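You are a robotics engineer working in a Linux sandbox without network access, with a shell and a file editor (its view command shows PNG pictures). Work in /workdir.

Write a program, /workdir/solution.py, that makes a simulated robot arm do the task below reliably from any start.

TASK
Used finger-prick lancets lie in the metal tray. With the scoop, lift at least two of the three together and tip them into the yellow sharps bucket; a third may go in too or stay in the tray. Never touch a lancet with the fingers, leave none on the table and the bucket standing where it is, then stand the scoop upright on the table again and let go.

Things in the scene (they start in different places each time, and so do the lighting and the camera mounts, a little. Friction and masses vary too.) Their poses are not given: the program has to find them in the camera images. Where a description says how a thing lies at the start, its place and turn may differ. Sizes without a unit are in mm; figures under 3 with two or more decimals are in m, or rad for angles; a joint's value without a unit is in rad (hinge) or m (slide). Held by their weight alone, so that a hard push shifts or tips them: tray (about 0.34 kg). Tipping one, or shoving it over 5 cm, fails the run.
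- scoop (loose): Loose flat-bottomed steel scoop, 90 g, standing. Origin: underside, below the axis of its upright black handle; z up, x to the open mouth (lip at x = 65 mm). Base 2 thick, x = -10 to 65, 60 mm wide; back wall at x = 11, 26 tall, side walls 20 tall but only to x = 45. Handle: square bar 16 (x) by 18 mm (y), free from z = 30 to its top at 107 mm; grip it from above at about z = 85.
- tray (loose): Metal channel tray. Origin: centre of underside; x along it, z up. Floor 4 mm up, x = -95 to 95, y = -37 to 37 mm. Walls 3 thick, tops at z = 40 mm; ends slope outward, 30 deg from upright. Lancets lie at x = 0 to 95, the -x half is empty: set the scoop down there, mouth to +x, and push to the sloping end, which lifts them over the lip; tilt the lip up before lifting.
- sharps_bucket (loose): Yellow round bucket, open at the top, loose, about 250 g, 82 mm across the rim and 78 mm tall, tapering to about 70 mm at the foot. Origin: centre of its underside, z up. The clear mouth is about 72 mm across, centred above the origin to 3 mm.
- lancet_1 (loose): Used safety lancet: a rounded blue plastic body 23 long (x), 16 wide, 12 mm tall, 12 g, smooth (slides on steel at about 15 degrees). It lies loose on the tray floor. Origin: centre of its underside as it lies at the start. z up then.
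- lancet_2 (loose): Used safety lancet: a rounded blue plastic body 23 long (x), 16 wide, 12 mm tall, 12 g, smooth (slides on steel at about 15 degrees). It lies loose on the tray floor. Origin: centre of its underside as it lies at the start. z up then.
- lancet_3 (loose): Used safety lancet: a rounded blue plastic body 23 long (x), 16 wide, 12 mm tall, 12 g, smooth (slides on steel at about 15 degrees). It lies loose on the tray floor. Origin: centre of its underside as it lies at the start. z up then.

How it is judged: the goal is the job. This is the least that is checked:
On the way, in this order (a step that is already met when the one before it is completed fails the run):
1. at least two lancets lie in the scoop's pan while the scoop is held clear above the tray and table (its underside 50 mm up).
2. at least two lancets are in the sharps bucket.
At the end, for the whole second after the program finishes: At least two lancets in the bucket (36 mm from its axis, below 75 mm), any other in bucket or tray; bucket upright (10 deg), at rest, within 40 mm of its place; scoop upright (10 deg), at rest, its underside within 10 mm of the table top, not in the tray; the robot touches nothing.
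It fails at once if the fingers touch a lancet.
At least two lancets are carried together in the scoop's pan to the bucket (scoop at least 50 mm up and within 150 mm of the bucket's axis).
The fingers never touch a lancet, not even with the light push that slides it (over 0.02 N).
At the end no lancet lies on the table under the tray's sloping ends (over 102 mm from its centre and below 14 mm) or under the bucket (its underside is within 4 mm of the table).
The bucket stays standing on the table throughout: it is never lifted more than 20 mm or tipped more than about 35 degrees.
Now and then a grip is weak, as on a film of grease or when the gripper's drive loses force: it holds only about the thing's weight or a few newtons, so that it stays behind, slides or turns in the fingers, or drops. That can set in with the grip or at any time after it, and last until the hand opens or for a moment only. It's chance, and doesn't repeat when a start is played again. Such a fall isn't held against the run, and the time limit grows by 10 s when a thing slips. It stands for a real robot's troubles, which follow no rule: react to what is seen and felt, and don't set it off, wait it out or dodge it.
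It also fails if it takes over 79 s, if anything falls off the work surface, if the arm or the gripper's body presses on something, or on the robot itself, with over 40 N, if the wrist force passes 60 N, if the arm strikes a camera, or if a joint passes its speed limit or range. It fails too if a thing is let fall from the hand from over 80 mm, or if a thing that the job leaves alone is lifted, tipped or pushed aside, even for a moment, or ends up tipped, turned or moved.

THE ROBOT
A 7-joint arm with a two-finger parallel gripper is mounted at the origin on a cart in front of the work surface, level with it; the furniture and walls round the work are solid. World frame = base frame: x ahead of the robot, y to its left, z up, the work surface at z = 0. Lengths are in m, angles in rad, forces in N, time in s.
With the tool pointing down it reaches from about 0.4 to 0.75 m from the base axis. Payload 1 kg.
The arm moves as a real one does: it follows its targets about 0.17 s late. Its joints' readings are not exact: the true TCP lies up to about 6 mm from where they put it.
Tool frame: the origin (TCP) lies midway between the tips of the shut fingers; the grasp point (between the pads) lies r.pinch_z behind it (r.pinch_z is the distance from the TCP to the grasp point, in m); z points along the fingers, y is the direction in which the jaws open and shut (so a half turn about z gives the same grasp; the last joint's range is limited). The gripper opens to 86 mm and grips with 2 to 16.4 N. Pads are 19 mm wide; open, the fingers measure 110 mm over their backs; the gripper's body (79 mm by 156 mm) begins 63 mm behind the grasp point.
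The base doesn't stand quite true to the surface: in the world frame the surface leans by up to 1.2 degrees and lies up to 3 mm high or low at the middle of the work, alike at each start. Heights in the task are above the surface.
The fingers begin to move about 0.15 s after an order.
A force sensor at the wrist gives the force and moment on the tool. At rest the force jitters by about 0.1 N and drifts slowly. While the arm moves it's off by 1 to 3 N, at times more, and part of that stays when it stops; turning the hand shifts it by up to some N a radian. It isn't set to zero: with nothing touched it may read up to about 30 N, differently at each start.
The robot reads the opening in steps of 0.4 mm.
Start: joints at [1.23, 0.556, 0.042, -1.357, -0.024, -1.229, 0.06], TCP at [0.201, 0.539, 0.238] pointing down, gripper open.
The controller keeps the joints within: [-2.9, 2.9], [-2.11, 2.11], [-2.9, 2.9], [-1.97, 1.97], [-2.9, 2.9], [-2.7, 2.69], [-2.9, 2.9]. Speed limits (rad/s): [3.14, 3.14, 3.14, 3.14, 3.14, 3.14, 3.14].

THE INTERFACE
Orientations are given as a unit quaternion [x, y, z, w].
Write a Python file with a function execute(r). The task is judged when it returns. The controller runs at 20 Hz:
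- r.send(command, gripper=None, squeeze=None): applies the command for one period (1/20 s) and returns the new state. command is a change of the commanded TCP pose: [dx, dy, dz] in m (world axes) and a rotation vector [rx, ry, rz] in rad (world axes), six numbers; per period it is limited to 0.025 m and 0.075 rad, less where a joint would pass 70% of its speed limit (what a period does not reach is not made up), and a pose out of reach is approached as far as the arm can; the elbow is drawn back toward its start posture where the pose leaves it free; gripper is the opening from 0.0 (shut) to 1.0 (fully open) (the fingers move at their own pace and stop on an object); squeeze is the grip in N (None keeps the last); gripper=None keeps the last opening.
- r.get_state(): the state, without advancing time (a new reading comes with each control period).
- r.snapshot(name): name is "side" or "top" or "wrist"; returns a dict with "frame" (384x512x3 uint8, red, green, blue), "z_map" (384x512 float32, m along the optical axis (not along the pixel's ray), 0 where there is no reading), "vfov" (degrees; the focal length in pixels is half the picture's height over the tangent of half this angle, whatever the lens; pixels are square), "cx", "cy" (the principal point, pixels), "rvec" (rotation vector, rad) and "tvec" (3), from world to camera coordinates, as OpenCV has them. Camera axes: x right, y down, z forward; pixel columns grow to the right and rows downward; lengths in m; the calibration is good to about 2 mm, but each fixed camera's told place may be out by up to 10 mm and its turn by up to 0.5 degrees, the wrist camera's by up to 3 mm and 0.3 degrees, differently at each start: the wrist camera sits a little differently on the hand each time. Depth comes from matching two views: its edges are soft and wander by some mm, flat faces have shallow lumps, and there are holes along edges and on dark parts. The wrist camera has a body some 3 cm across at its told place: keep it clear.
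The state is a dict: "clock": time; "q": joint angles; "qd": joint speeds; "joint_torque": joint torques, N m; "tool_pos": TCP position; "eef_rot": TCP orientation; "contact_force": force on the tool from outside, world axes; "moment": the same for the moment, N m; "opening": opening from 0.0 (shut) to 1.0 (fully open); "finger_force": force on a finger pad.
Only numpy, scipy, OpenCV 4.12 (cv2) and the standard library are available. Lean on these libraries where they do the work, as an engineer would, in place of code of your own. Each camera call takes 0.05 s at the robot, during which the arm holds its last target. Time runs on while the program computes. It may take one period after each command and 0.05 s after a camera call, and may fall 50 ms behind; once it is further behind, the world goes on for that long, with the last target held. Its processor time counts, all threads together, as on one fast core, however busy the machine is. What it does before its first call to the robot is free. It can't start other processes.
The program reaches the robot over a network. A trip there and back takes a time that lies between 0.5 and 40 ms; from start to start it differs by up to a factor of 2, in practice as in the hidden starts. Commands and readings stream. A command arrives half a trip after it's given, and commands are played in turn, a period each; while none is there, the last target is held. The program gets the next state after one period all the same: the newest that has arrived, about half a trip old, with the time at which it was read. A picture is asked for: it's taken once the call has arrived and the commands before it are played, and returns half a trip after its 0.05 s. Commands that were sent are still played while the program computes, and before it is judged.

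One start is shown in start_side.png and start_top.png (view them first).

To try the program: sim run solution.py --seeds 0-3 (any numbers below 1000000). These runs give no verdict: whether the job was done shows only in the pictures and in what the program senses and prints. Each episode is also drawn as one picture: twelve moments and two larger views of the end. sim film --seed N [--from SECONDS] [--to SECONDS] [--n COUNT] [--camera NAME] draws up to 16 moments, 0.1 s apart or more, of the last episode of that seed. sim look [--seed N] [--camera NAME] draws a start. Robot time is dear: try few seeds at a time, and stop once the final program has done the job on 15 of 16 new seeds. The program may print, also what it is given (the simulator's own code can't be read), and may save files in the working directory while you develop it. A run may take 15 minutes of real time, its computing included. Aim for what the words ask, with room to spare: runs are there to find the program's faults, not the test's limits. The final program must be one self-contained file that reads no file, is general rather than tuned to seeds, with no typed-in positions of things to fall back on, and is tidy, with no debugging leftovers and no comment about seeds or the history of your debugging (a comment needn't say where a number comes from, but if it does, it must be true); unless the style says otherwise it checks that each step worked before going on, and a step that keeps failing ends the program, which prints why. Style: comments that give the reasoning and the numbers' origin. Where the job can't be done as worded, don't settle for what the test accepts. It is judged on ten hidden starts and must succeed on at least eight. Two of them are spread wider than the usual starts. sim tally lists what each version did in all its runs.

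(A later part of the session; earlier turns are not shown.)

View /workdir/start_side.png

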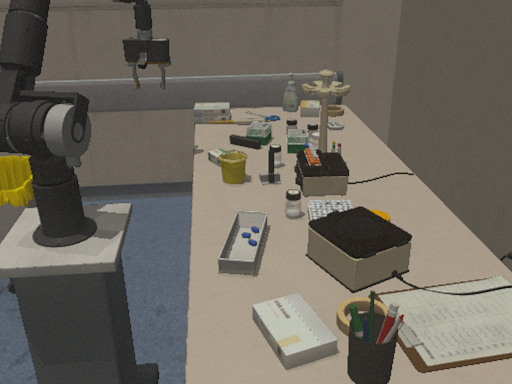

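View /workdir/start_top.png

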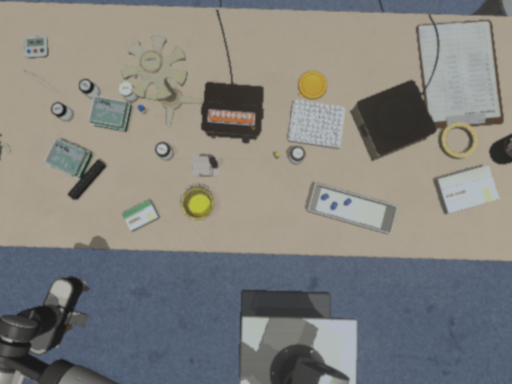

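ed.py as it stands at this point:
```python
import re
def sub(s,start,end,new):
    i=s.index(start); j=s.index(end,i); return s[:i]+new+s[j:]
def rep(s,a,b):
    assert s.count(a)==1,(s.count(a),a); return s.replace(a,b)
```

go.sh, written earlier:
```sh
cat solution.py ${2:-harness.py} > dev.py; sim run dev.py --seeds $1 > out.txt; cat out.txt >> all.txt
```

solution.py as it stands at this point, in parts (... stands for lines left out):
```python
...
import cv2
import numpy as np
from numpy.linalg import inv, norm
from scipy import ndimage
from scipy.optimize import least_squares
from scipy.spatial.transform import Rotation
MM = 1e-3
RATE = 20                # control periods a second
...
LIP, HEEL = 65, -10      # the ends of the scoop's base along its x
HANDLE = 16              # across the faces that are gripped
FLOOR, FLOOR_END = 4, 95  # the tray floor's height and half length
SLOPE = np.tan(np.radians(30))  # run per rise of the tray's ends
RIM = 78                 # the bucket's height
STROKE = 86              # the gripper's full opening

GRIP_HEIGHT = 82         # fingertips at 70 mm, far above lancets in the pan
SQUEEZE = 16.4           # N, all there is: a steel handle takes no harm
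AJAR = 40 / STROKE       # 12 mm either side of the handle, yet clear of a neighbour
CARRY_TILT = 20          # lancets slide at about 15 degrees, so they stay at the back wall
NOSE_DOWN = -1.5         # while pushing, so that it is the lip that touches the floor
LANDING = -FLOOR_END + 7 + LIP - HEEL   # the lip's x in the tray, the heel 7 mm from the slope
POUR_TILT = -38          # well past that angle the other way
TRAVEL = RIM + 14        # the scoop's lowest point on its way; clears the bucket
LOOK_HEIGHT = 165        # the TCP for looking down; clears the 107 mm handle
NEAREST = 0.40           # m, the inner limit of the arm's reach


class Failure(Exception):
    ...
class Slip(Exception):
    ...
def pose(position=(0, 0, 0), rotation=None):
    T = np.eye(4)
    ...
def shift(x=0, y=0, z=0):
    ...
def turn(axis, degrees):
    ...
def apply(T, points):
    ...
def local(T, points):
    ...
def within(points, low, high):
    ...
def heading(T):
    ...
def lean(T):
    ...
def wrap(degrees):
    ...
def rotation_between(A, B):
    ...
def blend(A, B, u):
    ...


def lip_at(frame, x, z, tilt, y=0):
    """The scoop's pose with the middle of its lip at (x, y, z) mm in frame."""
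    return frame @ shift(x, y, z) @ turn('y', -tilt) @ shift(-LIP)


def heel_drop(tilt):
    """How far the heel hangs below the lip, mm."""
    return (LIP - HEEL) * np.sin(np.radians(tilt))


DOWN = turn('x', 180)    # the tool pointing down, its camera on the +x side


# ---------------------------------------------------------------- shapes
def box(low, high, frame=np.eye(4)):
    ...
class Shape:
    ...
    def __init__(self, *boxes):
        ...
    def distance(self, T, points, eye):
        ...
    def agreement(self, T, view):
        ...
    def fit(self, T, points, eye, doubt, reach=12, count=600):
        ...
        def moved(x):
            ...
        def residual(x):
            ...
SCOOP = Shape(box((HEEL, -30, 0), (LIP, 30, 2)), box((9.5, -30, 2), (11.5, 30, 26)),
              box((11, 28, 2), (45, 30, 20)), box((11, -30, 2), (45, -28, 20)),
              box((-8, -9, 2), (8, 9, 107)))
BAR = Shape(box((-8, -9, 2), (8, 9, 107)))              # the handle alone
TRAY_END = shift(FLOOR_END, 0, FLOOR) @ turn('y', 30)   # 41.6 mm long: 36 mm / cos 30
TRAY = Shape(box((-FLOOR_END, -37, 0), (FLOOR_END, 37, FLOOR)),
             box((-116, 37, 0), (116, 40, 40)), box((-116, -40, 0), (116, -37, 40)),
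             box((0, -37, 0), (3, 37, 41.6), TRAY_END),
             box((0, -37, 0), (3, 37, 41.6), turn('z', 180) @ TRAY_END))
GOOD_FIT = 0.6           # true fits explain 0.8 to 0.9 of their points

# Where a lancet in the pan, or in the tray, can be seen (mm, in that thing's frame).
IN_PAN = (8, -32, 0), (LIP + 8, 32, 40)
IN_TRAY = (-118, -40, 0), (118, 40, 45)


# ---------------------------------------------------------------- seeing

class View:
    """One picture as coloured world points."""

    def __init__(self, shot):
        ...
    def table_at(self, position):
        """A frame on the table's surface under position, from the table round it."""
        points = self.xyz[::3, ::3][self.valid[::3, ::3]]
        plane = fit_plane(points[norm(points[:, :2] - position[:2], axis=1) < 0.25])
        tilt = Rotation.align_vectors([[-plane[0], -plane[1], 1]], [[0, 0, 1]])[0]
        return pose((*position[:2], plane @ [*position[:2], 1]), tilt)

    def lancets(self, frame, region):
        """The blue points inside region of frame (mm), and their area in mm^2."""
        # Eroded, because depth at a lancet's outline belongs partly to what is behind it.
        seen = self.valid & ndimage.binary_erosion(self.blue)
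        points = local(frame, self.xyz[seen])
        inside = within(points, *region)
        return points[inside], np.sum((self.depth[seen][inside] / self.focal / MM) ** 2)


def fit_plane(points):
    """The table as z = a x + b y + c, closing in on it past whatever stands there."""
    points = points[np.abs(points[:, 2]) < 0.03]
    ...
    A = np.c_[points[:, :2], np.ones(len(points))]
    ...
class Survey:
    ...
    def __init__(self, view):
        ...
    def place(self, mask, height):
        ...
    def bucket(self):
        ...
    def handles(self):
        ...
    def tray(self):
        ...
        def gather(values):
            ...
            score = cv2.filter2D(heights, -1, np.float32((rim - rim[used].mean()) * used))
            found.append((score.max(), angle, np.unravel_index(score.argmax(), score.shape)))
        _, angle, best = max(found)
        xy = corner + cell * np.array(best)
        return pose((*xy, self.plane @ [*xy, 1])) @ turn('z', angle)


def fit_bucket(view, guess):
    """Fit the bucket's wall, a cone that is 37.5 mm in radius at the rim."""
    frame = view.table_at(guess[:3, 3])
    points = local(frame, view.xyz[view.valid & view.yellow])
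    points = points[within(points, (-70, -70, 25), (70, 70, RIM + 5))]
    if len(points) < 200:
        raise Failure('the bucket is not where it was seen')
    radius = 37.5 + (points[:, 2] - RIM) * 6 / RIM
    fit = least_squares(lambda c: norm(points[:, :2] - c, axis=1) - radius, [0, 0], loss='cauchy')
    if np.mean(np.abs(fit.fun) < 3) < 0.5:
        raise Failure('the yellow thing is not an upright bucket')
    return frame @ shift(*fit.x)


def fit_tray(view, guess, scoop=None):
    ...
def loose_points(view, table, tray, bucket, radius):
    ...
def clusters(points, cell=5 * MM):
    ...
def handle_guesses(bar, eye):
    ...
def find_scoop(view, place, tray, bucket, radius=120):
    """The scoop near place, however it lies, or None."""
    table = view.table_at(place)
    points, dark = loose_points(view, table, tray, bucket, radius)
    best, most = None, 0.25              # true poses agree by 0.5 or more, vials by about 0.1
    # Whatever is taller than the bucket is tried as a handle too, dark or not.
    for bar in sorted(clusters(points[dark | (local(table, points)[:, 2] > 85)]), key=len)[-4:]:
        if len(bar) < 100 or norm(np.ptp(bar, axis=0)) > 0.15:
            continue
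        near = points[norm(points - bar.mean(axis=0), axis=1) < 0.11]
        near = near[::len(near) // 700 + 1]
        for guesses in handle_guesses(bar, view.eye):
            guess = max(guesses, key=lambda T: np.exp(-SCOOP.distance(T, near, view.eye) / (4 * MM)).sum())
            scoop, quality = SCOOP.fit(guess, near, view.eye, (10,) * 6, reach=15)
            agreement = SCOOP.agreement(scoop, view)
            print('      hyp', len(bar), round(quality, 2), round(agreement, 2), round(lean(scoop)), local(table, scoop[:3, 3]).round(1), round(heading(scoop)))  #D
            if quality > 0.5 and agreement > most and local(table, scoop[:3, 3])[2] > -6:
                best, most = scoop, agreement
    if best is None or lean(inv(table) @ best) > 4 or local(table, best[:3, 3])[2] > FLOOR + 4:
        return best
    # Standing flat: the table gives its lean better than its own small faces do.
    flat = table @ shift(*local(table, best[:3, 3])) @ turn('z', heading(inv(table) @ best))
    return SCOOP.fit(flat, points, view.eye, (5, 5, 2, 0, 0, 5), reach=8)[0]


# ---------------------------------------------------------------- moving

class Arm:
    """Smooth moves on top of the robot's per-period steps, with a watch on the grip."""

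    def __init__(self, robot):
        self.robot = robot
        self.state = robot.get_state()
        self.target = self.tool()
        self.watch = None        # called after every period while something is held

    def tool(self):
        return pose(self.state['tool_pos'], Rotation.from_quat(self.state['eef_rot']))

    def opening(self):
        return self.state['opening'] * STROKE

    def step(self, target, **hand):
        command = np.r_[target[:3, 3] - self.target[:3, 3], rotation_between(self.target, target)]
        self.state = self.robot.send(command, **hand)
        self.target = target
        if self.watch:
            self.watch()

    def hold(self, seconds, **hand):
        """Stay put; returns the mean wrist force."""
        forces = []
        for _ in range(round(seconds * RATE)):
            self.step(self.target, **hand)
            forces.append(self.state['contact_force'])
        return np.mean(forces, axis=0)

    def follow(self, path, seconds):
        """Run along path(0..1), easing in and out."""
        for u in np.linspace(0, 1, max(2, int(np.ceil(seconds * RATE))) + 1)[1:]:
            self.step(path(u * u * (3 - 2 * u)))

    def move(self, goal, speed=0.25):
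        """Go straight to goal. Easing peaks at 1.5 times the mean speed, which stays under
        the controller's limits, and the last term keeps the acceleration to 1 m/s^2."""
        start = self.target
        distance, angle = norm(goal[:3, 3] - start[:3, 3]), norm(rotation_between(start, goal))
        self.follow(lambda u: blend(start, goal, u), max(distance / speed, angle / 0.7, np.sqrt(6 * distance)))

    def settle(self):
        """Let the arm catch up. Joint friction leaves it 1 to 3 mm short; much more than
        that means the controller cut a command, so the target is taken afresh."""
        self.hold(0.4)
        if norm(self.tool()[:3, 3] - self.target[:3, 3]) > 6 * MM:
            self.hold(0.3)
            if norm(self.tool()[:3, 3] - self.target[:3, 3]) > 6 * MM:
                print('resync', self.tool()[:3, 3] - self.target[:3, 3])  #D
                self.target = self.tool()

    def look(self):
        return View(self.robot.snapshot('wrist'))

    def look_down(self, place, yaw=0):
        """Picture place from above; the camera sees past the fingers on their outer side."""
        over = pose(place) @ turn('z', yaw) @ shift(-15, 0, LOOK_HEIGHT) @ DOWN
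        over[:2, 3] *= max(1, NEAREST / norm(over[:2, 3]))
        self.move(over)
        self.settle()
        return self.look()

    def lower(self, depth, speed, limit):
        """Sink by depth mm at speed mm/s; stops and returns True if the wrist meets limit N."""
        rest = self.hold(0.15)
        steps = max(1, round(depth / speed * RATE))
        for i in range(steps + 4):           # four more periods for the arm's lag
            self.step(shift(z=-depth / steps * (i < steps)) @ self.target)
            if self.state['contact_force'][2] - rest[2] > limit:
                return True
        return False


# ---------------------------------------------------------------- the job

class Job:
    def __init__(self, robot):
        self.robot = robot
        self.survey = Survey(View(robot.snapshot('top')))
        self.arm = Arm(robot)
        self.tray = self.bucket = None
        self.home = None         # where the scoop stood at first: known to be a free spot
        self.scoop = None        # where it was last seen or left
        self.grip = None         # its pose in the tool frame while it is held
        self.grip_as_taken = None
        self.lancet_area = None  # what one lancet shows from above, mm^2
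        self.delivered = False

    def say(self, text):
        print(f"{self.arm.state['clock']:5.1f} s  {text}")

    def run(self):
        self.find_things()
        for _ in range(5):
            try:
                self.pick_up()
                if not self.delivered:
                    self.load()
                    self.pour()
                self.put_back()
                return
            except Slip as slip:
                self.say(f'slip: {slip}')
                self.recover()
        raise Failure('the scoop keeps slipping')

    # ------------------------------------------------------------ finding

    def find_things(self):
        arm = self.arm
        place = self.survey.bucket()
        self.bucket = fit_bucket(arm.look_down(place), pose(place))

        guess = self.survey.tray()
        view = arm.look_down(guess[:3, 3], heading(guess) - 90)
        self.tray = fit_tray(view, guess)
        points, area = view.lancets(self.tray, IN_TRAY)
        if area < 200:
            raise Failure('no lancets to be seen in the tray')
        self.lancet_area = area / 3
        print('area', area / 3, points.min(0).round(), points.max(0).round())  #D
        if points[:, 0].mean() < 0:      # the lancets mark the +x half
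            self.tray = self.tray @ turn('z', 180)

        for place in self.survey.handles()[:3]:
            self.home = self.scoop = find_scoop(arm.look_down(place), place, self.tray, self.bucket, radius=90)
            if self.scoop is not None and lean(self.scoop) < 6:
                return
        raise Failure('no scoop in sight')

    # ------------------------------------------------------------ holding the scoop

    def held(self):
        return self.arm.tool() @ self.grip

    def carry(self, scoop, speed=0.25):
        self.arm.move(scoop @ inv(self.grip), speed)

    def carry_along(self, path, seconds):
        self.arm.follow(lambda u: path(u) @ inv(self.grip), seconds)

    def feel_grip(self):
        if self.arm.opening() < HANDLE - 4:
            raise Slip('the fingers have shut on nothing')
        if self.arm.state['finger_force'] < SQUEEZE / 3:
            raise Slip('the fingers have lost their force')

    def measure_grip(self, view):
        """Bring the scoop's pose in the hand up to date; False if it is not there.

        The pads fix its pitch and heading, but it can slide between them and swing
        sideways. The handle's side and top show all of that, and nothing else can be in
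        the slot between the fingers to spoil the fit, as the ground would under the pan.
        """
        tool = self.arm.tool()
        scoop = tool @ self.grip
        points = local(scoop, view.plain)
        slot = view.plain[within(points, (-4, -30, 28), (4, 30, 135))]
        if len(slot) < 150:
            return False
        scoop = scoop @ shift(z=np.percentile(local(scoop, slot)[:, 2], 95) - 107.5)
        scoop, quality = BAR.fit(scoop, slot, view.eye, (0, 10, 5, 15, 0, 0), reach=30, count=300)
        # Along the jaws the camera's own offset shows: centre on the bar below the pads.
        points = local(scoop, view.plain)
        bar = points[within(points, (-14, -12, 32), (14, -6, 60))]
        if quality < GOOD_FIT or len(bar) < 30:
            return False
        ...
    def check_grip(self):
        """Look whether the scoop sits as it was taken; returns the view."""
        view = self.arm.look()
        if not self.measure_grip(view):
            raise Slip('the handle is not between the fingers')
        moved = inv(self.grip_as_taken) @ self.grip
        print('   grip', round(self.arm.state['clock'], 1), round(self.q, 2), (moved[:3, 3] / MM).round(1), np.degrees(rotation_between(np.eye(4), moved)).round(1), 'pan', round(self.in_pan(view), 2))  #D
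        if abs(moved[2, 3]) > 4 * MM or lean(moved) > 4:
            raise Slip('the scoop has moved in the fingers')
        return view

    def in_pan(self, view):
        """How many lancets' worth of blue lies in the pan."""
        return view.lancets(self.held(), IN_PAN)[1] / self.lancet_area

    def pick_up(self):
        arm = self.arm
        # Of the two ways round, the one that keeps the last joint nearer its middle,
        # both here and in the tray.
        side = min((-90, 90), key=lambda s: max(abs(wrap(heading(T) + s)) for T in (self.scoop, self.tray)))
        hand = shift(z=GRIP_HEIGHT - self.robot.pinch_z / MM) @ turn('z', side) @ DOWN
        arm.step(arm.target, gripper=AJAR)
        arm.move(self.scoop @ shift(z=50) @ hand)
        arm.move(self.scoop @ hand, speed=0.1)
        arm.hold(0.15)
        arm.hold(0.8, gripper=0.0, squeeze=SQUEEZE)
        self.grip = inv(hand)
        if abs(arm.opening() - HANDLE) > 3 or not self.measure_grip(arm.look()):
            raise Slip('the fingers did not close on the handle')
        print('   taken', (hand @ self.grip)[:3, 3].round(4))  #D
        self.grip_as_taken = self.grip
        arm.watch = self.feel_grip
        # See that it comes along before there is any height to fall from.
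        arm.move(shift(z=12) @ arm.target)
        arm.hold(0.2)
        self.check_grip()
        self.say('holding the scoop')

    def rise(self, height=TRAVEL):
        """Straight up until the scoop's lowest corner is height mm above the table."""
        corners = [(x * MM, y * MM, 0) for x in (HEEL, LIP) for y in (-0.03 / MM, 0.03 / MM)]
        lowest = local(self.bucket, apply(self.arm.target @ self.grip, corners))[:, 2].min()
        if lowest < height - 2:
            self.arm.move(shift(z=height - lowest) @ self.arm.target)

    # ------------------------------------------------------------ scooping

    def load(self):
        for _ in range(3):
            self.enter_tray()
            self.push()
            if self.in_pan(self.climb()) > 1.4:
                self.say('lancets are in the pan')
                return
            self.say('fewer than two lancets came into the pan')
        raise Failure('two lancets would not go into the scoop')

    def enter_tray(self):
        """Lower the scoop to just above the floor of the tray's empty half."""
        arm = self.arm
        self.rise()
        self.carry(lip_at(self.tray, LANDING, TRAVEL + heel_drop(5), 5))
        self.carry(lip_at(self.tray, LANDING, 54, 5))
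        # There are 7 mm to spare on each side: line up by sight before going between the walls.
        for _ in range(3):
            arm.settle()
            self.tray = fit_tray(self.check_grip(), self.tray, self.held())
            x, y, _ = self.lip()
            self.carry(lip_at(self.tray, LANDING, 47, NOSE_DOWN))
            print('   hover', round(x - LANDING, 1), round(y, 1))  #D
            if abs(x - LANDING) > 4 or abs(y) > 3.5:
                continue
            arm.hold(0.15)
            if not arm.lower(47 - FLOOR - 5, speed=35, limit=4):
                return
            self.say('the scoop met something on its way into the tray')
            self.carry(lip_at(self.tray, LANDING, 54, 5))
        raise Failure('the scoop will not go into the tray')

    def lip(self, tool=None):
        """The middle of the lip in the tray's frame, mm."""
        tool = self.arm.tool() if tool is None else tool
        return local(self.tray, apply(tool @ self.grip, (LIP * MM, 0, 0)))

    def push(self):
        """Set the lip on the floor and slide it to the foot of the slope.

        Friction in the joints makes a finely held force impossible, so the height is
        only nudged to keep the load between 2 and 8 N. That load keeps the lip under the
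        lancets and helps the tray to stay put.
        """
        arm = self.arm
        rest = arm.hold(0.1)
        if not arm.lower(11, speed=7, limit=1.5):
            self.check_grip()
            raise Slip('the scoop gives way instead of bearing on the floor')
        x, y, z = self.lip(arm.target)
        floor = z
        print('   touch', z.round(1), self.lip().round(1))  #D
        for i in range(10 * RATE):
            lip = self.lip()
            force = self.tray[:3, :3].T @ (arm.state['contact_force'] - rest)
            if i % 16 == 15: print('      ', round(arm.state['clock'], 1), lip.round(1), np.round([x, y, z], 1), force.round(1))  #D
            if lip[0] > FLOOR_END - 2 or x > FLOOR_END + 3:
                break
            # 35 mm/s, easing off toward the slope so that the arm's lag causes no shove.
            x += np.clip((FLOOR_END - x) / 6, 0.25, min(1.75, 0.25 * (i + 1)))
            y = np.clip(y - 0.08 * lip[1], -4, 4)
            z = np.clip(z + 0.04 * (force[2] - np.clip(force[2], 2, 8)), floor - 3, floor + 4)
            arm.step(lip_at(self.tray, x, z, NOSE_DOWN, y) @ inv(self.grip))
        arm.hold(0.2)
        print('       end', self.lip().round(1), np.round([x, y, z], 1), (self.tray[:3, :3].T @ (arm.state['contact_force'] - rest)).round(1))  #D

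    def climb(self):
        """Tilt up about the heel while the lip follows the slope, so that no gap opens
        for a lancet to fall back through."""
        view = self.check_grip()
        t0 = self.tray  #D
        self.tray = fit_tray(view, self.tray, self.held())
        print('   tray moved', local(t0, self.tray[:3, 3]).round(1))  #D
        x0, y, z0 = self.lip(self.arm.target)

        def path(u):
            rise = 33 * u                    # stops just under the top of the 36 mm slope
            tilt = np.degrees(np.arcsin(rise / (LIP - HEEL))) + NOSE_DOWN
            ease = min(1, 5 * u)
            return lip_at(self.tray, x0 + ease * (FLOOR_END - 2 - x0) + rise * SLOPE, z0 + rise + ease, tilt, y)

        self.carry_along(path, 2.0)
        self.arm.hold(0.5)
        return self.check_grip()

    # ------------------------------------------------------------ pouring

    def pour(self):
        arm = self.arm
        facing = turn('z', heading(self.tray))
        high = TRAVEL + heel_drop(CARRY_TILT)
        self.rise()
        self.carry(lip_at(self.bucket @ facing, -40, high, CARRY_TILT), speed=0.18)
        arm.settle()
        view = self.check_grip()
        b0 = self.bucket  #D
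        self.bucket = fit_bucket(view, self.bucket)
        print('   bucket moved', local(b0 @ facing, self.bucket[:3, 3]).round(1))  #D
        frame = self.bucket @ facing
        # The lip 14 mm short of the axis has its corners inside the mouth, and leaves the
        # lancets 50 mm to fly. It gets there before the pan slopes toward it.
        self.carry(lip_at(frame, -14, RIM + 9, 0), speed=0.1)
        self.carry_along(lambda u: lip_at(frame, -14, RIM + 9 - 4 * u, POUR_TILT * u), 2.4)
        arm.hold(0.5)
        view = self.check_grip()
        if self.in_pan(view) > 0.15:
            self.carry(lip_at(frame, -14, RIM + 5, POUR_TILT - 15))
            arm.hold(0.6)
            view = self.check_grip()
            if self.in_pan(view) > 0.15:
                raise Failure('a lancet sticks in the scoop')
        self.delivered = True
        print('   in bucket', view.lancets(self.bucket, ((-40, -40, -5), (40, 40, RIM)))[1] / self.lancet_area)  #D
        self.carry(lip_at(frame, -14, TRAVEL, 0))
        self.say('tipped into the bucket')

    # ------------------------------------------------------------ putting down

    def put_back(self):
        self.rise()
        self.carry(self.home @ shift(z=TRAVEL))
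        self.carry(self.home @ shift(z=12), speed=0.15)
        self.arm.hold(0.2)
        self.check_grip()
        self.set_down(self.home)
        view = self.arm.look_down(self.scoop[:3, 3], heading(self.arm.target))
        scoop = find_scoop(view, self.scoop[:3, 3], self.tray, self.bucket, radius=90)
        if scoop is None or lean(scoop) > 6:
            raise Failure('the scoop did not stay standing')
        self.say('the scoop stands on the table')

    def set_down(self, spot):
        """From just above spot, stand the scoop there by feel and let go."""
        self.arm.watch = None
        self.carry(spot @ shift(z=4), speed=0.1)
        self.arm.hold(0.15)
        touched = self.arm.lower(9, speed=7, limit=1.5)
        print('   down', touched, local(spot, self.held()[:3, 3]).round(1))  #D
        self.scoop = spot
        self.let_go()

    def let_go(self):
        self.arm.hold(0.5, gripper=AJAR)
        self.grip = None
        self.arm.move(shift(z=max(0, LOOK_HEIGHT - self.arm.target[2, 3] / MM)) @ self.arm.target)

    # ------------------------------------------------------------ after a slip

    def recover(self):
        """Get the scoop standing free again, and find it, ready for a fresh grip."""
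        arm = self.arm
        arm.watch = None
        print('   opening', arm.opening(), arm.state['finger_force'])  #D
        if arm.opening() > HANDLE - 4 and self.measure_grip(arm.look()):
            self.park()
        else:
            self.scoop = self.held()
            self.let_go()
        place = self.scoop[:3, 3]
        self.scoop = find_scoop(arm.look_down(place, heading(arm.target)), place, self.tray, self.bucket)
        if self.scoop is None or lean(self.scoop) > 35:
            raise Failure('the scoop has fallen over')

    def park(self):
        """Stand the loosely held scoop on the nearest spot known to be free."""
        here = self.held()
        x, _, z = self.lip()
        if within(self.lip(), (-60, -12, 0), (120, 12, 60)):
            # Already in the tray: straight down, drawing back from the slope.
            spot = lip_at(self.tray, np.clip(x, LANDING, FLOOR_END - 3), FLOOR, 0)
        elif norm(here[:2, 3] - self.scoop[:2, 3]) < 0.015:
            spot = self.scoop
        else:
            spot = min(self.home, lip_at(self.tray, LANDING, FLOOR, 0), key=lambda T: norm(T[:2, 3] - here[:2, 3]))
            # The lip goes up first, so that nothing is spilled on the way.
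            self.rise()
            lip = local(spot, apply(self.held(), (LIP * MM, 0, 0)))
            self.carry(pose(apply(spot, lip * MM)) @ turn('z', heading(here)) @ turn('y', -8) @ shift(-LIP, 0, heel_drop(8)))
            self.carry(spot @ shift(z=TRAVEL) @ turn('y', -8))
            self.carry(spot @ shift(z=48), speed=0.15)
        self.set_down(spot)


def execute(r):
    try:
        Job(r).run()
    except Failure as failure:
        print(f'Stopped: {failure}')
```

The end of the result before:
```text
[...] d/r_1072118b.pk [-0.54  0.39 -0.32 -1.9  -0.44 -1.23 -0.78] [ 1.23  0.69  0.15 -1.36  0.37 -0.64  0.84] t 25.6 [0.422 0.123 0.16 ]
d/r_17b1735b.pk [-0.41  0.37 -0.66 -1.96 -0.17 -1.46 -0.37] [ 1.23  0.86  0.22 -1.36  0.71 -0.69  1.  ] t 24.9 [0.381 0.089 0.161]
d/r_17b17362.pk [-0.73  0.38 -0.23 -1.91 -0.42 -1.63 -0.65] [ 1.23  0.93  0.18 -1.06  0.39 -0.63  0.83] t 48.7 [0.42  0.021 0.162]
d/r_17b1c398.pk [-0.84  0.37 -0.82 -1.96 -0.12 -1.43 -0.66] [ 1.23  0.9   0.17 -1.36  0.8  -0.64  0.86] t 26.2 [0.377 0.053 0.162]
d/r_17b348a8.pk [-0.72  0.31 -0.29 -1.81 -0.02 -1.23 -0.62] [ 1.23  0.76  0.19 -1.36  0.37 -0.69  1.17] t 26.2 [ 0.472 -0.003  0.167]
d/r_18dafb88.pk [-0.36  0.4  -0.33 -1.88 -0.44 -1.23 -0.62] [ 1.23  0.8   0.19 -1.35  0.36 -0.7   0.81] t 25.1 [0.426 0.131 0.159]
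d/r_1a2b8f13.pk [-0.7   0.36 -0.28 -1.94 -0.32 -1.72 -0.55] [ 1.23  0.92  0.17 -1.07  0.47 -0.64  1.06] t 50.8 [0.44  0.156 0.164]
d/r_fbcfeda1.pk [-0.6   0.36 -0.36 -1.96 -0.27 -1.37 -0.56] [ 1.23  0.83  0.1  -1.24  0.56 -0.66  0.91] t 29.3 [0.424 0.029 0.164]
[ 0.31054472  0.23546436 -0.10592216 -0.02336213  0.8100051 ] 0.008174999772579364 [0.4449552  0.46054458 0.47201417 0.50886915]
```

```bash
cd /workdir; cat solution.py - > probe.py <<'E'

def execute(r):
    a=Arm(r); d=np.array([np.cos(1.25),np.sin(1.25),0])
    a.move(pose(d*0.45+[0,0,0.07])@turn('z',20)@DOWN)
    for R in (0.42,0.40,0.385,0.37,0.355,0.45):
        a.move(pose(d*R+[0,0,0.07])@turn('z',20)@DOWN,0.1); a.hold(0.4)
        print(R,((a.tool()-a.target)[:3,3]/MM).round(1),np.degrees(rotation_between(a.target,a.tool())).round(1),a.state['q'].round(2))
E
sim run probe.py --seeds 0
```

```text
seed 0: ran (7.66 s)
  peaks (forces smoothed over 0.04 s; joint_speed as a share of its limit): {'wrist_N': 1.14, 'joint_speed': 0.27}
  printed:
    0.42 [0.9 0.1 0.1] [-0.1 -0.1  0. ] [ 1.51  0.61 -0.28 -1.95  0.27 -0.62  0.7 ]
    0.4 [1.  0.9 1.2] [ 0.1 -0.1  0. ] [ 1.61  0.64 -0.42 -1.96  0.43 -0.63  0.56]
    0.385 [0.9 0.1 0.3] [-0.1 -0.1  0. ] [ 1.7   0.69 -0.56 -1.96  0.58 -0.66  0.41]
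    0.37 [0.8 0.  0.3] [-0.1 -0.1  0. ] [ 1.8   0.76 -0.73 -1.97  0.77 -0.72  0.24]
    0.355 [0.8 0.1 0.3] [-0.1 -0.   0. ] [ 1.89  0.89 -0.94 -1.97  0.99 -0.84  0.03]
    0.45 [ 1.1 -0.3 -0.2] [-0.2 -0.1  0. ] [ 1.78  0.93 -0.84 -1.71  0.85 -0.91  0.23]
seed 0 drawn, picture: /workdir/pics/film_42_0.png
1 run
```

```bash
cd /workdir; cat > e4.py <<'E'
from ed import *
s=open('solution.py').read()
s=sub(s,"CARRY_TILT = 20","NOSE_DOWN =","# Enough to keep lancets off the lip. With much more, a dropped scoop topples over its heel.\nCARRY_TILT = 5\n")
s=rep(s,"POUR_TILT = -38          # well past that angle the other way","POUR_TILT = -38          # well past the 15 degrees at which lancets slide")
s=rep(s,'''def heel_drop(tilt):
    """How far the heel hangs below the lip, mm."""
    return (LIP - HEEL) * np.sin(np.radians(tilt))
''','''def carried(spot, height):
    """The scoop over spot at its carrying tilt, its heel height mm up."""
    return spot @ shift(HEEL, 0, height) @ turn('y', -CARRY_TILT) @ shift(-HEEL)
''')
s=rep(s,"# Where a lancet in the pan, or in the tray, can be seen (mm, in that thing's frame).","""CORNERS = np.array([(x, y, 0) for x in (HEEL, 28, LIP) for y in (-30, 0, 30)]) * MM  # of the base
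# The hand as balls (x, y, z, radius) in the tool frame: the gripper's body, the wrist
# above it, and the camera at its told place.
HAND = np.array([(0, -45, -105, 52), (0, 45, -105, 52), (0, 0, -190, 55), (0, 0, -280, 60),
                 (66, 0, -145, 25)]) * MM

# Where a lancet in each thing can be seen (mm, in that thing's frame).""")
s=rep(s,"IN_TRAY = (-118, -40, 0), (118, 40, 45)\n","IN_TRAY = (-118, -40, 0), (118, 40, 45)\nIN_BUCKET = (-38, -38, 0), (38, 38, RIM)\n")
s=rep(s,'''    def lancets(self, frame, region):
        """The blue points inside region of frame (mm), and their area in mm^2."""
        # Eroded, because depth at a lancet's outline belongs partly to what is behind it.
        seen = self.valid & ndimage.binary_erosion(self.blue)
        points = local(frame, self.xyz[seen])
        inside = within(points, *region)
''','''    def lancets(self, frame, region, *not_in):
        """The blue points in a region of frame (mm) and their area (mm^2), leaving out
        those in the (frame, region) pairs not_in."""
        # Eroded, because depth at a lancet's outline belongs partly to what is behind it.
        seen = self.valid & ndimage.binary_erosion(self.blue)
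        points = local(frame, self.xyz[seen])
        inside = within(points, *region)
        for other, part in not_in:
            inside &= ~within(local(other, self.xyz[seen]), *part)
''')
s=rep(s,'''

def fit_bucket''','''
    def clutter(self, *own):
        """The tops of things tall enough to be in the way, but for those standing at own."""
        points = self.view.xyz[self.work & (self.height > 0.06)][::2]
        for T in own:
            points = points[norm(points[:, :2] - T[:2, 3], axis=1) > 0.06]
        return points


def clearance(clutter, points, radii=0):
    """The least gap between balls at points and the clutter, taken as solid to the table."""
    offset = points[:, None] - clutter
    offset[..., 2] = np.maximum(offset[..., 2], 0)
    return np.min(norm(offset, axis=2).min(axis=1, initial=1) - radii)


def fit_bucket''')
s=sub(s,"    def move(self, goal","    def look(self)",'''    def move(self, goal, speed=0.25):
        """Go straight to goal, but round the edge of the arm's inner reach."""
        start = self.target
        nearest = min(NEAREST, norm(start[:2, 3]), norm(goal[:2, 3]))

        def path(u):
            T = blend(start, goal, u)
            T[:2, 3] *= max(1, nearest / norm(T[:2, 3]))
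            return T

        # Easing peaks at 1.5 times the mean speed, which stays under the controller's
        # limits; the last term keeps the acceleration to 1 m/s^2.
        distance, angle = norm(goal[:3, 3] - start[:3, 3]), norm(rotation_between(start, goal))
        self.follow(path, max(distance / speed, angle / 0.7, np.sqrt(6 * distance)))

    def on_target(self):
        """Joint friction leaves the arm up to about 3 mm short of its target."""
        tool = self.tool()
        return (norm(tool[:3, 3] - self.target[:3, 3]) < 4 * MM
                and norm(rotation_between(tool, self.target)) < np.radians(1.5))

    def settle(self, seconds=0.4):
        """Let the arm catch up. If it does not, the controller has cut a command short:
        the target is then taken afresh from where the arm is, and False is returned."""
        self.hold(seconds)
        for _ in range(10):
            if self.on_target():
                return True
            self.step(self.target)
        print('resync', self.tool()[:3, 3] - self.target[:3, 3])  #D
        self.target = self.tool()
        return False

''')
s=sub(s,"class Job:","    # ------------------------------------------------------------ holding",'''class Job:
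    def __init__(self, robot):
        self.survey = Survey(View(robot.snapshot('top')))
        self.arm = Arm(robot)
        self.pinch = robot.pinch_z / MM
        self.tray = self.bucket = self.clutter = None
        self.home = None         # where the scoop stood at first: known to be a free spot
        self.scoop = None        # where it was last seen or left
        self.grip = None         # its pose in the tool frame while it is held
        self.grip_as_taken = None
        self.lancet_area = None  # what one lancet shows from above, mm^2
        self.aboard = 0          # lancets in the pan
        self.binned = 0          # lancets in the bucket
        self.tipping = False     # while set, those two counts are in doubt

    def say(self, text):
        print(f"{self.arm.state['clock']:5.1f} s  {text}")

    def run(self):
        self.find_things()
        for _ in range(5):
            try:
                self.pick_up()
                if not self.delivered():
                    if self.in_tray(self.scoop) or self.aboard + self.binned < 2:
                        self.load()
                    self.pour()
                self.put_back()
            except Slip as slip:
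                self.say(f'slip: {slip}')
                self.recover()
            if self.delivered() and self.on_table(self.scoop):
                self.say('done: the scoop stands on the table')
                return
        raise Failure('the scoop keeps slipping')

    def delivered(self):
        return self.binned >= 2 and not self.aboard

    def in_tray(self, scoop):
        """Whether the scoop is down between the tray's walls, facing the lancets' end."""
        return (within(local(self.tray, scoop[:3, 3]), (-100, -15, -5), (60, 15, 40))
                and abs(heading(inv(self.tray) @ scoop)) < 20)

    def on_table(self, scoop):
        return (lean(scoop) < 6 and local(self.bucket, scoop[:3, 3])[2] < 8
                and not within(local(self.tray, scoop[:3, 3])[:2], (-120, -40), (120, 40)))

    def count(self, view, frame, region, *not_in):
        """Lancets seen in a region. One can partly hide another, so it rounds up a little."""
        print('   count', round(view.lancets(frame, region, *not_in)[1] / self.lancet_area, 2))  #D
        return min(3, int(view.lancets(frame, region, *not_in)[1] / self.lancet_area + 0.55))

    # ------------------------------------------------------------ finding

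    def look_at_bucket(self):
        view = self.arm.look_down(self.bucket[:3, 3])
        self.bucket = fit_bucket(view, self.bucket)
        return view

    def look_at_tray(self):
        # With the picture's long side along the tray.
        view = self.arm.look_down(self.tray[:3, 3], heading(self.tray) % 180 - 90)
        self.tray = fit_tray(view, self.tray)
        return view

    def find_things(self):
        self.bucket, self.tray = pose(self.survey.bucket()), self.survey.tray()
        self.look_at_bucket()
        points, area = self.look_at_tray().lancets(self.tray, IN_TRAY)
        if area < 200:                       # the three show about 450 mm^2
            raise Failure('no lancets to be seen in the tray')
        self.lancet_area = area / 3
        print('area', area / 3, points.min(0).round(), points.max(0).round())  #D
        if points[:, 0].mean() < 0:          # the lancets mark the +x half
            self.tray = self.tray @ turn('z', 180)

        for place in self.survey.handles()[:3]:
            scoop = find_scoop(self.arm.look_down(place), place, self.tray, self.bucket, radius=90)
            if scoop is not None and self.on_table(scoop):
                self.home = self.scoop = scoop
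                self.clutter = self.survey.clutter(self.home, self.bucket)
                return
        raise Failure('no scoop in sight')

''')
s=sub(s,"    def in_pan","def execute",'''    def pick_up(self):
        arm = self.arm
        # Of the two ways round, the one that keeps the last joint nearer its middle,
        # both here and in the tray.
        side = min((-90, 90), key=lambda s: max(abs(wrap(heading(T) + s)) for T in (self.scoop, self.tray)))
        hand = shift(z=GRIP_HEIGHT - self.pinch) @ turn('z', side) @ DOWN
        arm.step(arm.target, gripper=AJAR)
        for _ in range(3):
            arm.move(self.scoop @ shift(z=50) @ hand)
            if arm.settle(0):
                break
        else:
            raise Failure('the scoop is out of reach')
        arm.move(self.scoop @ hand, speed=0.1)
        arm.hold(0.15)
        arm.hold(0.7, gripper=0.0, squeeze=SQUEEZE)
        self.grip = inv(hand)
        if abs(arm.opening() - HANDLE) > 3 or not self.measure_grip(arm.look()):
            raise Slip('the fingers did not close on the handle')
        print('   taken', (hand @ self.grip)[:3, 3].round(4))  #D
        self.grip_as_taken = self.grip
        arm.watch = self.feel_grip
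        if not self.in_tray(self.scoop):     # there, lifting would shed lancets from the lip
            # See that it comes along before there is any height to fall from.
            arm.move(shift(z=12) @ arm.target)
            arm.hold(0.2)
            self.check_grip()
        self.say('holding the scoop')

    def travel(self, goal, speed=0.25):
        """Rise clear of whatever is on the way, lip a little up, and carry the scoop to goal.

        goal is a spot at ground level; the scoop ends up over it.
        """
        here = self.arm.target @ self.grip
        heel = local(self.bucket, apply(here, (HEEL * MM, 0, 0)))
        below = self.bucket @ shift(*heel[:2]) @ turn('z', heading(inv(self.bucket) @ here)) @ shift(-HEEL)
        for height in range(TRAVEL, TRAVEL + 50, 10):
            start, end = carried(below, height), carried(goal, height)
            swept = np.vstack([apply(blend(start, end, u), CORNERS) for u in np.linspace(0, 1, 12)])
            if clearance(self.clutter, swept) > 15 * MM:     # the top camera's error
                break
        if height > TRAVEL: print('   height', height)  #D
        if heel[2] < 45:
            # Keep any steeper tilt until the lip is above the tray's end.
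            self.carry(shift(z=45 - heel[2]) @ here) if lean(here) > 10 else None
        self.carry(start)
        self.carry(end, speed)

    # ------------------------------------------------------------ scooping

    def lip(self, tool=None):
        """The middle of the lip in the tray's frame, mm."""
        tool = self.arm.tool() if tool is None else tool
        return local(self.tray, apply(tool @ self.grip, (LIP * MM, 0, 0)))

    def load(self):
        for attempt in range(3):
            if attempt == 0 and self.in_tray(self.scoop):
                self.carry(lip_at(self.tray, min(self.lip()[0], FLOOR_END - 3), FLOOR + 2, NOSE_DOWN))
                self.arm.hold(0.2)
            else:
                self.enter_tray()
            self.push()
            self.climb()
            self.say(f'{self.aboard} in the pan')
            if self.aboard + self.binned >= 2:
                return
        raise Failure('two lancets would not go into the scoop')

    def enter_tray(self):
        """Lower the scoop to just above the floor of the tray's empty half."""
        arm = self.arm
        self.travel(lip_at(self.tray, LANDING, 0, 0))
        # There are 7 mm to spare on each side: line up by sight before going between the walls.
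        for _ in range(3):
            self.carry(lip_at(self.tray, LANDING, 54, CARRY_TILT))
            arm.settle()
            self.tray = fit_tray(self.check_grip(), self.tray, self.held())
            self.carry(lip_at(self.tray, LANDING, 47, NOSE_DOWN))
            arm.settle(0.2)
            x, y, _ = self.lip()
            print('   hover', round(x - LANDING, 1), round(y, 1))  #D
            if abs(x - LANDING) > 4 or abs(y) > 3.5:
                arm.target = arm.tool()
            elif arm.lower(47 - FLOOR - 5, speed=35, limit=4):
                self.say('the scoop met something on its way into the tray')
            else:
                return
        raise Failure('the scoop will not go into the tray')

    def push(self):
        """Set the lip on the floor and slide it to the foot of the slope.

        Friction in the joints makes a finely held force impossible, so the height is
        only nudged to keep the load between 2 and 8 N. That load keeps the lip under the
        lancets and helps the tray to stay put.
        """
        arm = self.arm
        rest = arm.hold(0.1)
        if not arm.lower(11, speed=7, limit=1.5):
            raise Slip('the scoop gives way instead of bearing on the floor')
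        x, y, z = self.lip(arm.target)
        floor = z
        print('   touch', z.round(1), self.lip().round(1))  #D
        for i in range(10 * RATE):
            lip = self.lip()
            load = arm.state['contact_force'][2] - rest[2]
            if lip[0] > FLOOR_END - 2 or x > FLOOR_END + 3:
                break
            # 35 mm/s, easing off toward the slope so that the arm's lag causes no shove.
            x += np.clip((FLOOR_END - x) / 6, 0.25, min(1.75, 0.25 * (i + 1)))
            y = np.clip(y - 0.08 * lip[1], -4, 4)
            z = np.clip(z + 0.04 * (load - np.clip(load, 2, 8)), floor - 3, floor + 4)
            arm.step(lip_at(self.tray, x, z, NOSE_DOWN, y) @ inv(self.grip))
        arm.hold(0.2)
        print('       end', self.lip().round(1), np.round([x, y, z], 1), (self.tray[:3, :3].T @ (arm.state['contact_force'] - rest)).round(1))  #D

    def climb(self):
        """Tilt up about the heel while the lip follows the slope, so that no gap opens
        for a lancet to fall back through; then count what slid into the pan."""
        t0 = self.tray  #D
        self.tray = fit_tray(self.check_grip(), self.tray, self.held())
        print('   tray moved', local(t0, self.tray[:3, 3]).round(1))  #D
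        x0, y, z0 = self.lip(self.arm.target)

        def path(u):
            rise = 33 * u                    # stops just under the top of the 36 mm slope
            tilt = np.degrees(np.arcsin(rise / (LIP - HEEL))) + NOSE_DOWN
            ease = min(1, 5 * u)             # onto a line 2 mm off the slope and 1 mm off the floor
            return lip_at(self.tray, x0 + ease * (FLOOR_END - 2 - x0) + rise * SLOPE, z0 + rise + ease, tilt, y)

        self.carry_along(path, 2.0)
        self.arm.hold(0.5)
        view = self.check_grip()
        if view.lancets(self.held(), ((LIP - 10, -35, -5), (LIP + 25, 35, 30)))[1] > self.lancet_area / 5:
            # One is perched on the lip. Steeper, it slides in or drops back in the tray.
            self.say('a lancet is perched on the lip')
            self.carry(path(1) @ shift(HEEL, 0, 3) @ turn('y', -12) @ shift(-HEEL))
            self.arm.hold(0.6)
            view = self.check_grip()
        self.aboard = self.count(view, self.held(), IN_PAN)

    # ------------------------------------------------------------ pouring

    def pour_heading(self):
        """The tray's heading, or the nearest to it that leaves the hand and scoop room."""
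        def room(angle):
            frame = self.bucket @ turn('z', angle)
            poses = lip_at(frame, -50, TRAVEL, 0), lip_at(frame, -14, RIM + 5, POUR_TILT - 15)
            gaps = [clearance(self.clutter, apply(S, CORNERS)) for S in poses]
            gaps += [clearance(self.clutter, apply(S @ inv(self.grip), HAND[:, :3]), HAND[:, 3]) for S in poses]
            # Inside 0.37 m the arm gets there only by swinging its elbow far out.
            gaps += [norm((poses[0] @ inv(self.grip))[:2, 3]) - 0.37]
            return min(*gaps, 20 * MM)

        a = max((heading(self.tray) + d for d in (0, 15, -15, 30, -30, 45, -45)), key=room); print('   heading', round(a - heading(self.tray)), round(room(a), 3))  #D
        return max((heading(self.tray) + d for d in (0, 15, -15, 30, -30, 45, -45)), key=room)

    def pour(self):
        arm = self.arm
        facing = turn('z', self.facing)
        self.travel(lip_at(self.bucket @ facing, -50, 0, 0), speed=0.2)
        arm.settle(0.3)
        view = self.check_grip()
        # The earlier view from straight above is the better one, unless the bucket has moved.
        bucket = fit_bucket(view, self.bucket)
        print('   bucket moved', local(self.bucket @ facing, bucket[:3, 3]).round(1))  #D
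        if norm(bucket[:2, 3] - self.bucket[:2, 3]) > 6 * MM:
            self.bucket = bucket
        frame = self.bucket @ facing
        # The lip 14 mm short of the axis has its corners inside the mouth, and leaves the
        # lancets 50 mm to fly. It gets there before the pan slopes toward it.
        self.tipping = True
        self.carry(lip_at(frame, -14, RIM + 10, 0), speed=0.1)
        self.carry_along(lambda u: lip_at(frame, -14, RIM + 10 - 4 * u, POUR_TILT * u), 2.2)
        arm.hold(0.5)
        view = self.check_grip()
        if self.count(view, self.held(), IN_PAN):
            self.carry(lip_at(frame, -14, RIM + 6, POUR_TILT - 15))
            arm.hold(0.6)
            view = self.check_grip()
            if self.count(view, self.held(), IN_PAN):
                raise Failure('a lancet sticks in the scoop')
        print('   in bucket', view.lancets(self.bucket, IN_BUCKET)[1] / self.lancet_area)  #D
        self.binned, self.aboard, self.tipping = self.binned + self.aboard, 0, False
        self.say('the pan is tipped empty')

    # ------------------------------------------------------------ putting down

    def put_back(self):
        self.travel(self.home)
        self.carry(self.home @ shift(z=12), speed=0.15)
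        self.arm.hold(0.2)
        self.check_grip()
        self.set_down(self.home)
        self.take_stock()

    def set_down(self, spot):
        """From just above spot, stand the scoop there by feel and let go."""
        self.arm.watch = None
        self.carry(spot @ shift(z=4), speed=0.1)
        self.arm.hold(0.15)
        # A weak grip may never feel the ground, but 9 mm puts the scoop on it all the same.
        touched = self.arm.lower(9, speed=7, limit=1.5)
        print('   down', touched, local(spot, self.held()[:3, 3]).round(1))  #D
        self.scoop = spot
        self.let_go()

    def let_go(self):
        arm = self.arm
        arm.hold(0.5, gripper=AJAR)
        self.grip = None
        arm.move(shift(z=max(0, LOOK_HEIGHT - arm.target[2, 3] / MM)) @ arm.target)

    def take_stock(self, thorough=True):
        """With the hand empty, find the scoop and account for the lancets."""
        arm, place = self.arm, self.scoop[:3, 3]
        views = [arm.look_down(place, heading(arm.target))]
        self.scoop = find_scoop(views[0], place, self.tray, self.bucket, radius=170)
        if self.scoop is None:
            raise Failure('the scoop is lost from sight')
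        print('   scoop', self.scoop[:3, 3].round(3), round(heading(self.scoop)), 'lean', round(lean(self.scoop)))  #D
        if lean(self.scoop) > 40:
            raise Failure('the scoop has fallen over')
        pan = self.scoop, IN_PAN
        self.aboard = self.count(views[0], *pan)
        if not thorough:
            return
        views.append(self.look_at_bucket())
        self.binned = self.count(views[1], self.bucket, IN_BUCKET)
        if self.binned < 3 - self.aboard:
            # The bucket's wall can hide part of a lancet: what is nowhere else is in there.
            views.append(self.look_at_tray())
            left = self.count(views[2], self.tray, IN_TRAY, pan)
            table = pose(np.r_[place[:2], self.bucket[2, 3]]), ((-200, -200, 2), (200, 200, 22))
            if any(self.count(v, *table, pan, (self.tray, IN_TRAY), (self.bucket, IN_BUCKET)) for v in views):
                raise Failure('a lancet has fallen on the table, where the scoop cannot get it')
            if self.binned:
                self.binned = max(self.binned, 3 - self.aboard - left)
        self.tipping = False
        self.say(f'{self.binned} in the bucket, {self.aboard} in the pan')

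    # ------------------------------------------------------------ after a slip

    def recover(self):
        """Get the scoop standing free again, ready for a fresh grip."""
        arm = self.arm
        arm.watch = None
        print('   opening', arm.opening(), arm.state['finger_force'])  #D
        holding = arm.opening() > HANDLE - 4 and self.measure_grip(arm.look())
        if holding:
            self.park()
        else:
            self.scoop = self.held()
            self.let_go()
        self.take_stock(thorough=self.tipping or not holding)

    def park(self):
        """Stand the loosely held scoop on the nearest spot known to be free."""
        here = self.held()
        landing = lip_at(self.tray, LANDING, FLOOR, 0)
        if within(self.lip(), (LANDING - 10, -8, -10), (120, 8, 56)) and abs(heading(inv(self.tray) @ here)) < 10:
            # Already at the tray: straight down, drawing back from the slope.
            spot = lip_at(self.tray, np.clip(self.lip()[0], LANDING, FLOOR_END - 3), FLOOR, 0)
        elif norm(here[:2, 3] - self.scoop[:2, 3]) < 0.01 and self.on_table(self.scoop):
            spot = self.scoop
        else:
            spots = [self.home] if self.tipping or self.binned else [self.home, landing]
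            spot = min(spots, key=lambda T: norm(T[:2, 3] - here[:2, 3]))
            self.travel(spot)
            self.carry(carried(spot, 46))
            self.arm.hold(0.3)
            if not self.measure_grip(self.arm.look()):       # it may have slid further, or out
                self.scoop = self.held()
                self.let_go()
                return
            self.carry(spot @ shift(z=42))
        self.set_down(spot)


''')
s=rep(s,", 'pan', round(self.in_pan(view), 2))  #D",")  #D")
s=rep(s,"        facing = turn('z', self.facing)\n","        facing = turn('z', self.pour_heading())\n")
s=rep(s,'''        if heel[2] < 45:
            # Keep any steeper tilt until the lip is above the tray's end.
            self.carry(shift(z=45 - heel[2]) @ here) if lean(here) > 10 else None
''','''        if heel[2] < 40 and lean(here) > 10:
            # Levelling swings the lip forward, so first get it well above the tray's end.
            self.carry(shift(z=25) @ here)
''')
open('solution.py','w').write(s)
E
python3 e4.py; sh go.sh 16-19;  grep -v 'hyp' out.txt
```

```text
seed 16: ran (38.99 s, 0.64 s of it while the program computed)
  peaks (forces smoothed over 0.04 s; joint_speed as a share of its limit): {'wrist_N': 12.27, 'joint_speed': 0.26}
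  printed:
    numpy/_core/fromnumeric.py:3860: RuntimeWarning: Mean of empty slice.
      return _methods._mean(a, axis=axis, dtype=dtype,
    numpy/_core/_methods.py:144: RuntimeWarning: invalid value encountered in scalar divide
      ret = ret.dtype.type(ret / rcount)
    TAG 28f4e02f
    area 156.63321335033297 [  8. -13.   9.] [85. 25. 18.]
       taken [ 0.0004  0.0013 -0.0007]
       grip 9.6 0.98 [-0.3 -0.1 -0.1] [-0.1  0.  -0. ]
      9.6 s  holding the scoop
       grip 13.4 0.98 [-0.1 -0.2 -0.1] [-0.1  0.  -0. ]
       hover 0.8 0.4
       touch 2.3 [-13.2  -0.1   3.7]
           end [93.8  0.   2.3] [96.2  2.1  5.2] [-1.8 -0.3  8. ]
       grip 20.9 0.98 [ 0.9 -0.4 -0. ] [-0.3  0.  -0. ]
       tray moved [0.7 0.1 0.6]
       grip 23.5 0.98 [-0.1 -0.3  0.2] [-0.2  0.   0. ]
       count 3.69
     23.5 s  3 in the pan
       heading 0 0.02
       grip 25.8 0.98 [ 0.1 -0.8  0.2] [-0.5  0.  -0. ]
       bucket moved [-1.5  0.1 -0.4]
       grip 29.1 0.99 [-0.3 -0.9  0.2] [-0.5  0.   0. ]
       count 0.0
       in bucket 3.5685966255921064
     29.1 s  the pan is tipped empty
       grip 32.4 0.99 [-0.1 -0.4  0.1] [-0.2  0.  -0. ]
       down True [-0.5 -1.3 -0.2]
       scoop [0.494 0.316 0.001] 98 lean 1
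       count 0.0
       count 3.05
     37.6 s  3 in the bucket, 0 in the pan
     37.6 s  done: the scoop stands on the table
seed 17: ran (37.66 s, 0.57 s of it while the program computed)
  peaks (forces smoothed over 0.04 s; joint_speed as a share of its limit): {'wrist_N': 12.01, 'joint_speed': 0.29}
  printed:
    numpy/_core/fromnumeric.py:3860: RuntimeWarning: Mean of empty slice.
      return _methods._mean(a, axis=axis, dtype=dtype,
    numpy/_core/_methods.py:144: RuntimeWarning: invalid value encountered in scalar divide
      ret = ret.dtype.type(ret / rcount)
    TAG 28f397b2
    area 155.38652492444643 [ 11. -27.   6.] [85. 18. 17.]
       taken [ 0.0001  0.0006 -0.0004]
       grip 9.3 0.98 [-0.2  0.5 -0. ] [0.4 0.  0. ]
      9.3 s  holding the scoop
       grip 12.9 0.98 [ 0.2  0.2 -0.2] [ 0.2 -0.   0. ]
       hover 0.5 0.1
       touch 1.9 [-13.2  -0.    3.2]
           end [93.8  0.1  2.2] [94.4  1.8  5.1] [-1.8 -0.   7.5]
       grip 20.0 0.99 [ 1.2 -0.7  0.1] [-0.5 -0.   0. ]
       tray moved [0.9 0.3 0.5]
       grip 22.6 0.97 [-0.  -1.2  0.1] [-0.9 -0.   0. ]
       count 2.68
     22.6 s  3 in the pan
       heading 0 0.02
       grip 25.3 0.99 [ 0.3 -1.  -0.1] [-0.6 -0.   0. ]
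       bucket moved [-2.3 -0.9 -0.5]
       grip 28.6 0.98 [-0.  -1.2  0. ] [-0.7 -0.   0. ]
       count 0.0
       in bucket 2.5344695918061015
     28.6 s  the pan is tipped empty
       grip 31.6 0.98 [-0.1 -1.2  0.1] [-0.8 -0.   0. ]
       down True [-1.   0.2  0.3]
       scoop [0.432 0.2   0.001] 100 lean 1
       count 0.0
       count 2.79
     36.3 s  3 in the bucket, 0 in the pan
     36.3 s  done: the scoop stands on the table
seed 18: ran (37.03 s, 0.59 s of it while the program computed)
  peaks (forces smoothed over 0.04 s; joint_speed as a share of its limit): {'wrist_N': 12.27, 'joint_speed': 0.36}
  printed:
    numpy/_core/fromnumeric.py:3860: RuntimeWarning: Mean of empty slice.
      return _methods._mean(a, axis=axis, dtype=dtype,
    numpy/_core/_methods.py:144: RuntimeWarning: invalid value encountered in scalar divide
      ret = ret.dtype.type(ret / rcount)
    TAG 28f397bc
    area 167.86953654103888 [10. -5.  7.] [85. 26. 17.]
       taken [-0.0004  0.0003 -0.0001]
       grip 8.8 0.98 [ 0.1 -0.2  0. ] [-0. -0.  0.]
      8.8 s  holding the scoop
       grip 11.9 0.99 [-0.4  0.1  0.1] [0.2 0.  0. ]
       hover 3.6 -1.1
       touch 1.9 [-13.3  -0.1   3.3]
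           end [94.   0.4  2.7] [94.4  0.1  3.6] [-1.3  0.2  8.1]
       grip 19.0 0.98 [ 0.6 -0.7  0.1] [-0.5  0.  -0. ]
       tray moved [1.1 0.4 0.3]
       grip 21.6 0.99 [ 0.1 -1.6  0.1] [-1.1  0.   0. ]
       count 3.22
     21.6 s  3 in the pan
       heading 0 0.02
       grip 24.2 0.98 [-0.1 -1.9 -0.1] [-1.3  0.   0. ]
       bucket moved [-2.1 -0.2  0. ]
       grip 27.5 0.98 [-0.1 -1.4  0.1] [-1.  0.  0.]
       count 0.0
       in bucket 2.8106489183544694
     27.5 s  the pan is tipped empty
       grip 30.6 0.99 [-0.3 -2.   0.1] [-1.3  0.   0. ]
       down True [ 0.1 -1.7  0.2]
       scoop [0.545 0.13  0.003] 89 lean 1
       count 0.0
       count 2.6
     35.7 s  3 in the bucket, 0 in the pan
     35.7 s  done: the scoop stands on the table
seed 19: ran (37.88 s, 0.68 s of it while the program computed)
  peaks (forces smoothed over 0.04 s; joint_speed as a share of its limit): {'wrist_N': 9.67, 'joint_speed': 0.4}
  printed:
    numpy/_core/fromnumeric.py:3860: RuntimeWarning: Mean of empty slice.
      return _methods._mean(a, axis=axis, dtype=dtype,
    numpy/_core/_methods.py:144: RuntimeWarning: invalid value encountered in scalar divide
      ret = ret.dtype.type(ret / rcount)
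    TAG 28f42110
    area 127.58567814638103 [ 8. -3. 11.] [85. 18. 17.]
       taken [ 0.0012  0.0009 -0.0006]
       grip 9.3 0.98 [ 0.   0.5 -0. ] [ 0.4  0.  -0. ]
      9.3 s  holding the scoop
       grip 12.5 0.98 [0.3 0.3 0. ] [ 0.3 -0.  -0. ]
       hover 3.3 -1.5
       touch 1.6 [-13.3   0.    3. ]
           end [93.2 -1.   4.2] [94.7 -0.   3.9] [ 0.1 -0.1 -0.1]
       grip 19.7 0.98 [ 0.5 -0.2  0.1] [-0.1 -0.  -0. ]
       tray moved [ 1.   0.6 -0. ]
       grip 22.4 0.98 [ 0.3  0.1 -0.1] [ 0.1 -0.  -0. ]
       count 2.87
     22.4 s  3 in the pan
       heading 0 0.02
       grip 25.3 0.98 [0.6 0.4 0.2] [ 0.4 -0.  -0. ]
       bucket moved [-2.2 -1.3  0.3]
       grip 28.6 1.0 [0.2 0.  0.1] [-0. -0. -0.]
       count 0.0
       in bucket 3.379678258082512
     28.6 s  the pan is tipped empty
       grip 31.6 0.98 [ 0.1 -0.2  0.2] [-0.1 -0.  -0. ]
       down True [-0.8 -0.   0.4]
       scoop [ 0.441  0.163 -0.   ] 95 lean 1
       count 0.0
       count 3.43
     36.5 s  3 in the bucket, 0 in the pan
     36.5 s  done: the scoop stands on the table
seed 16 drawn, picture: /workdir/pics/film_46_16.png
seed 17 drawn, picture: /workdir/pics/film_46_17.png
seed 18 drawn, picture: /workdir/pics/film_46_18.png
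seed 19 drawn, picture: /workdir/pics/film_46_19.png
4 run
```

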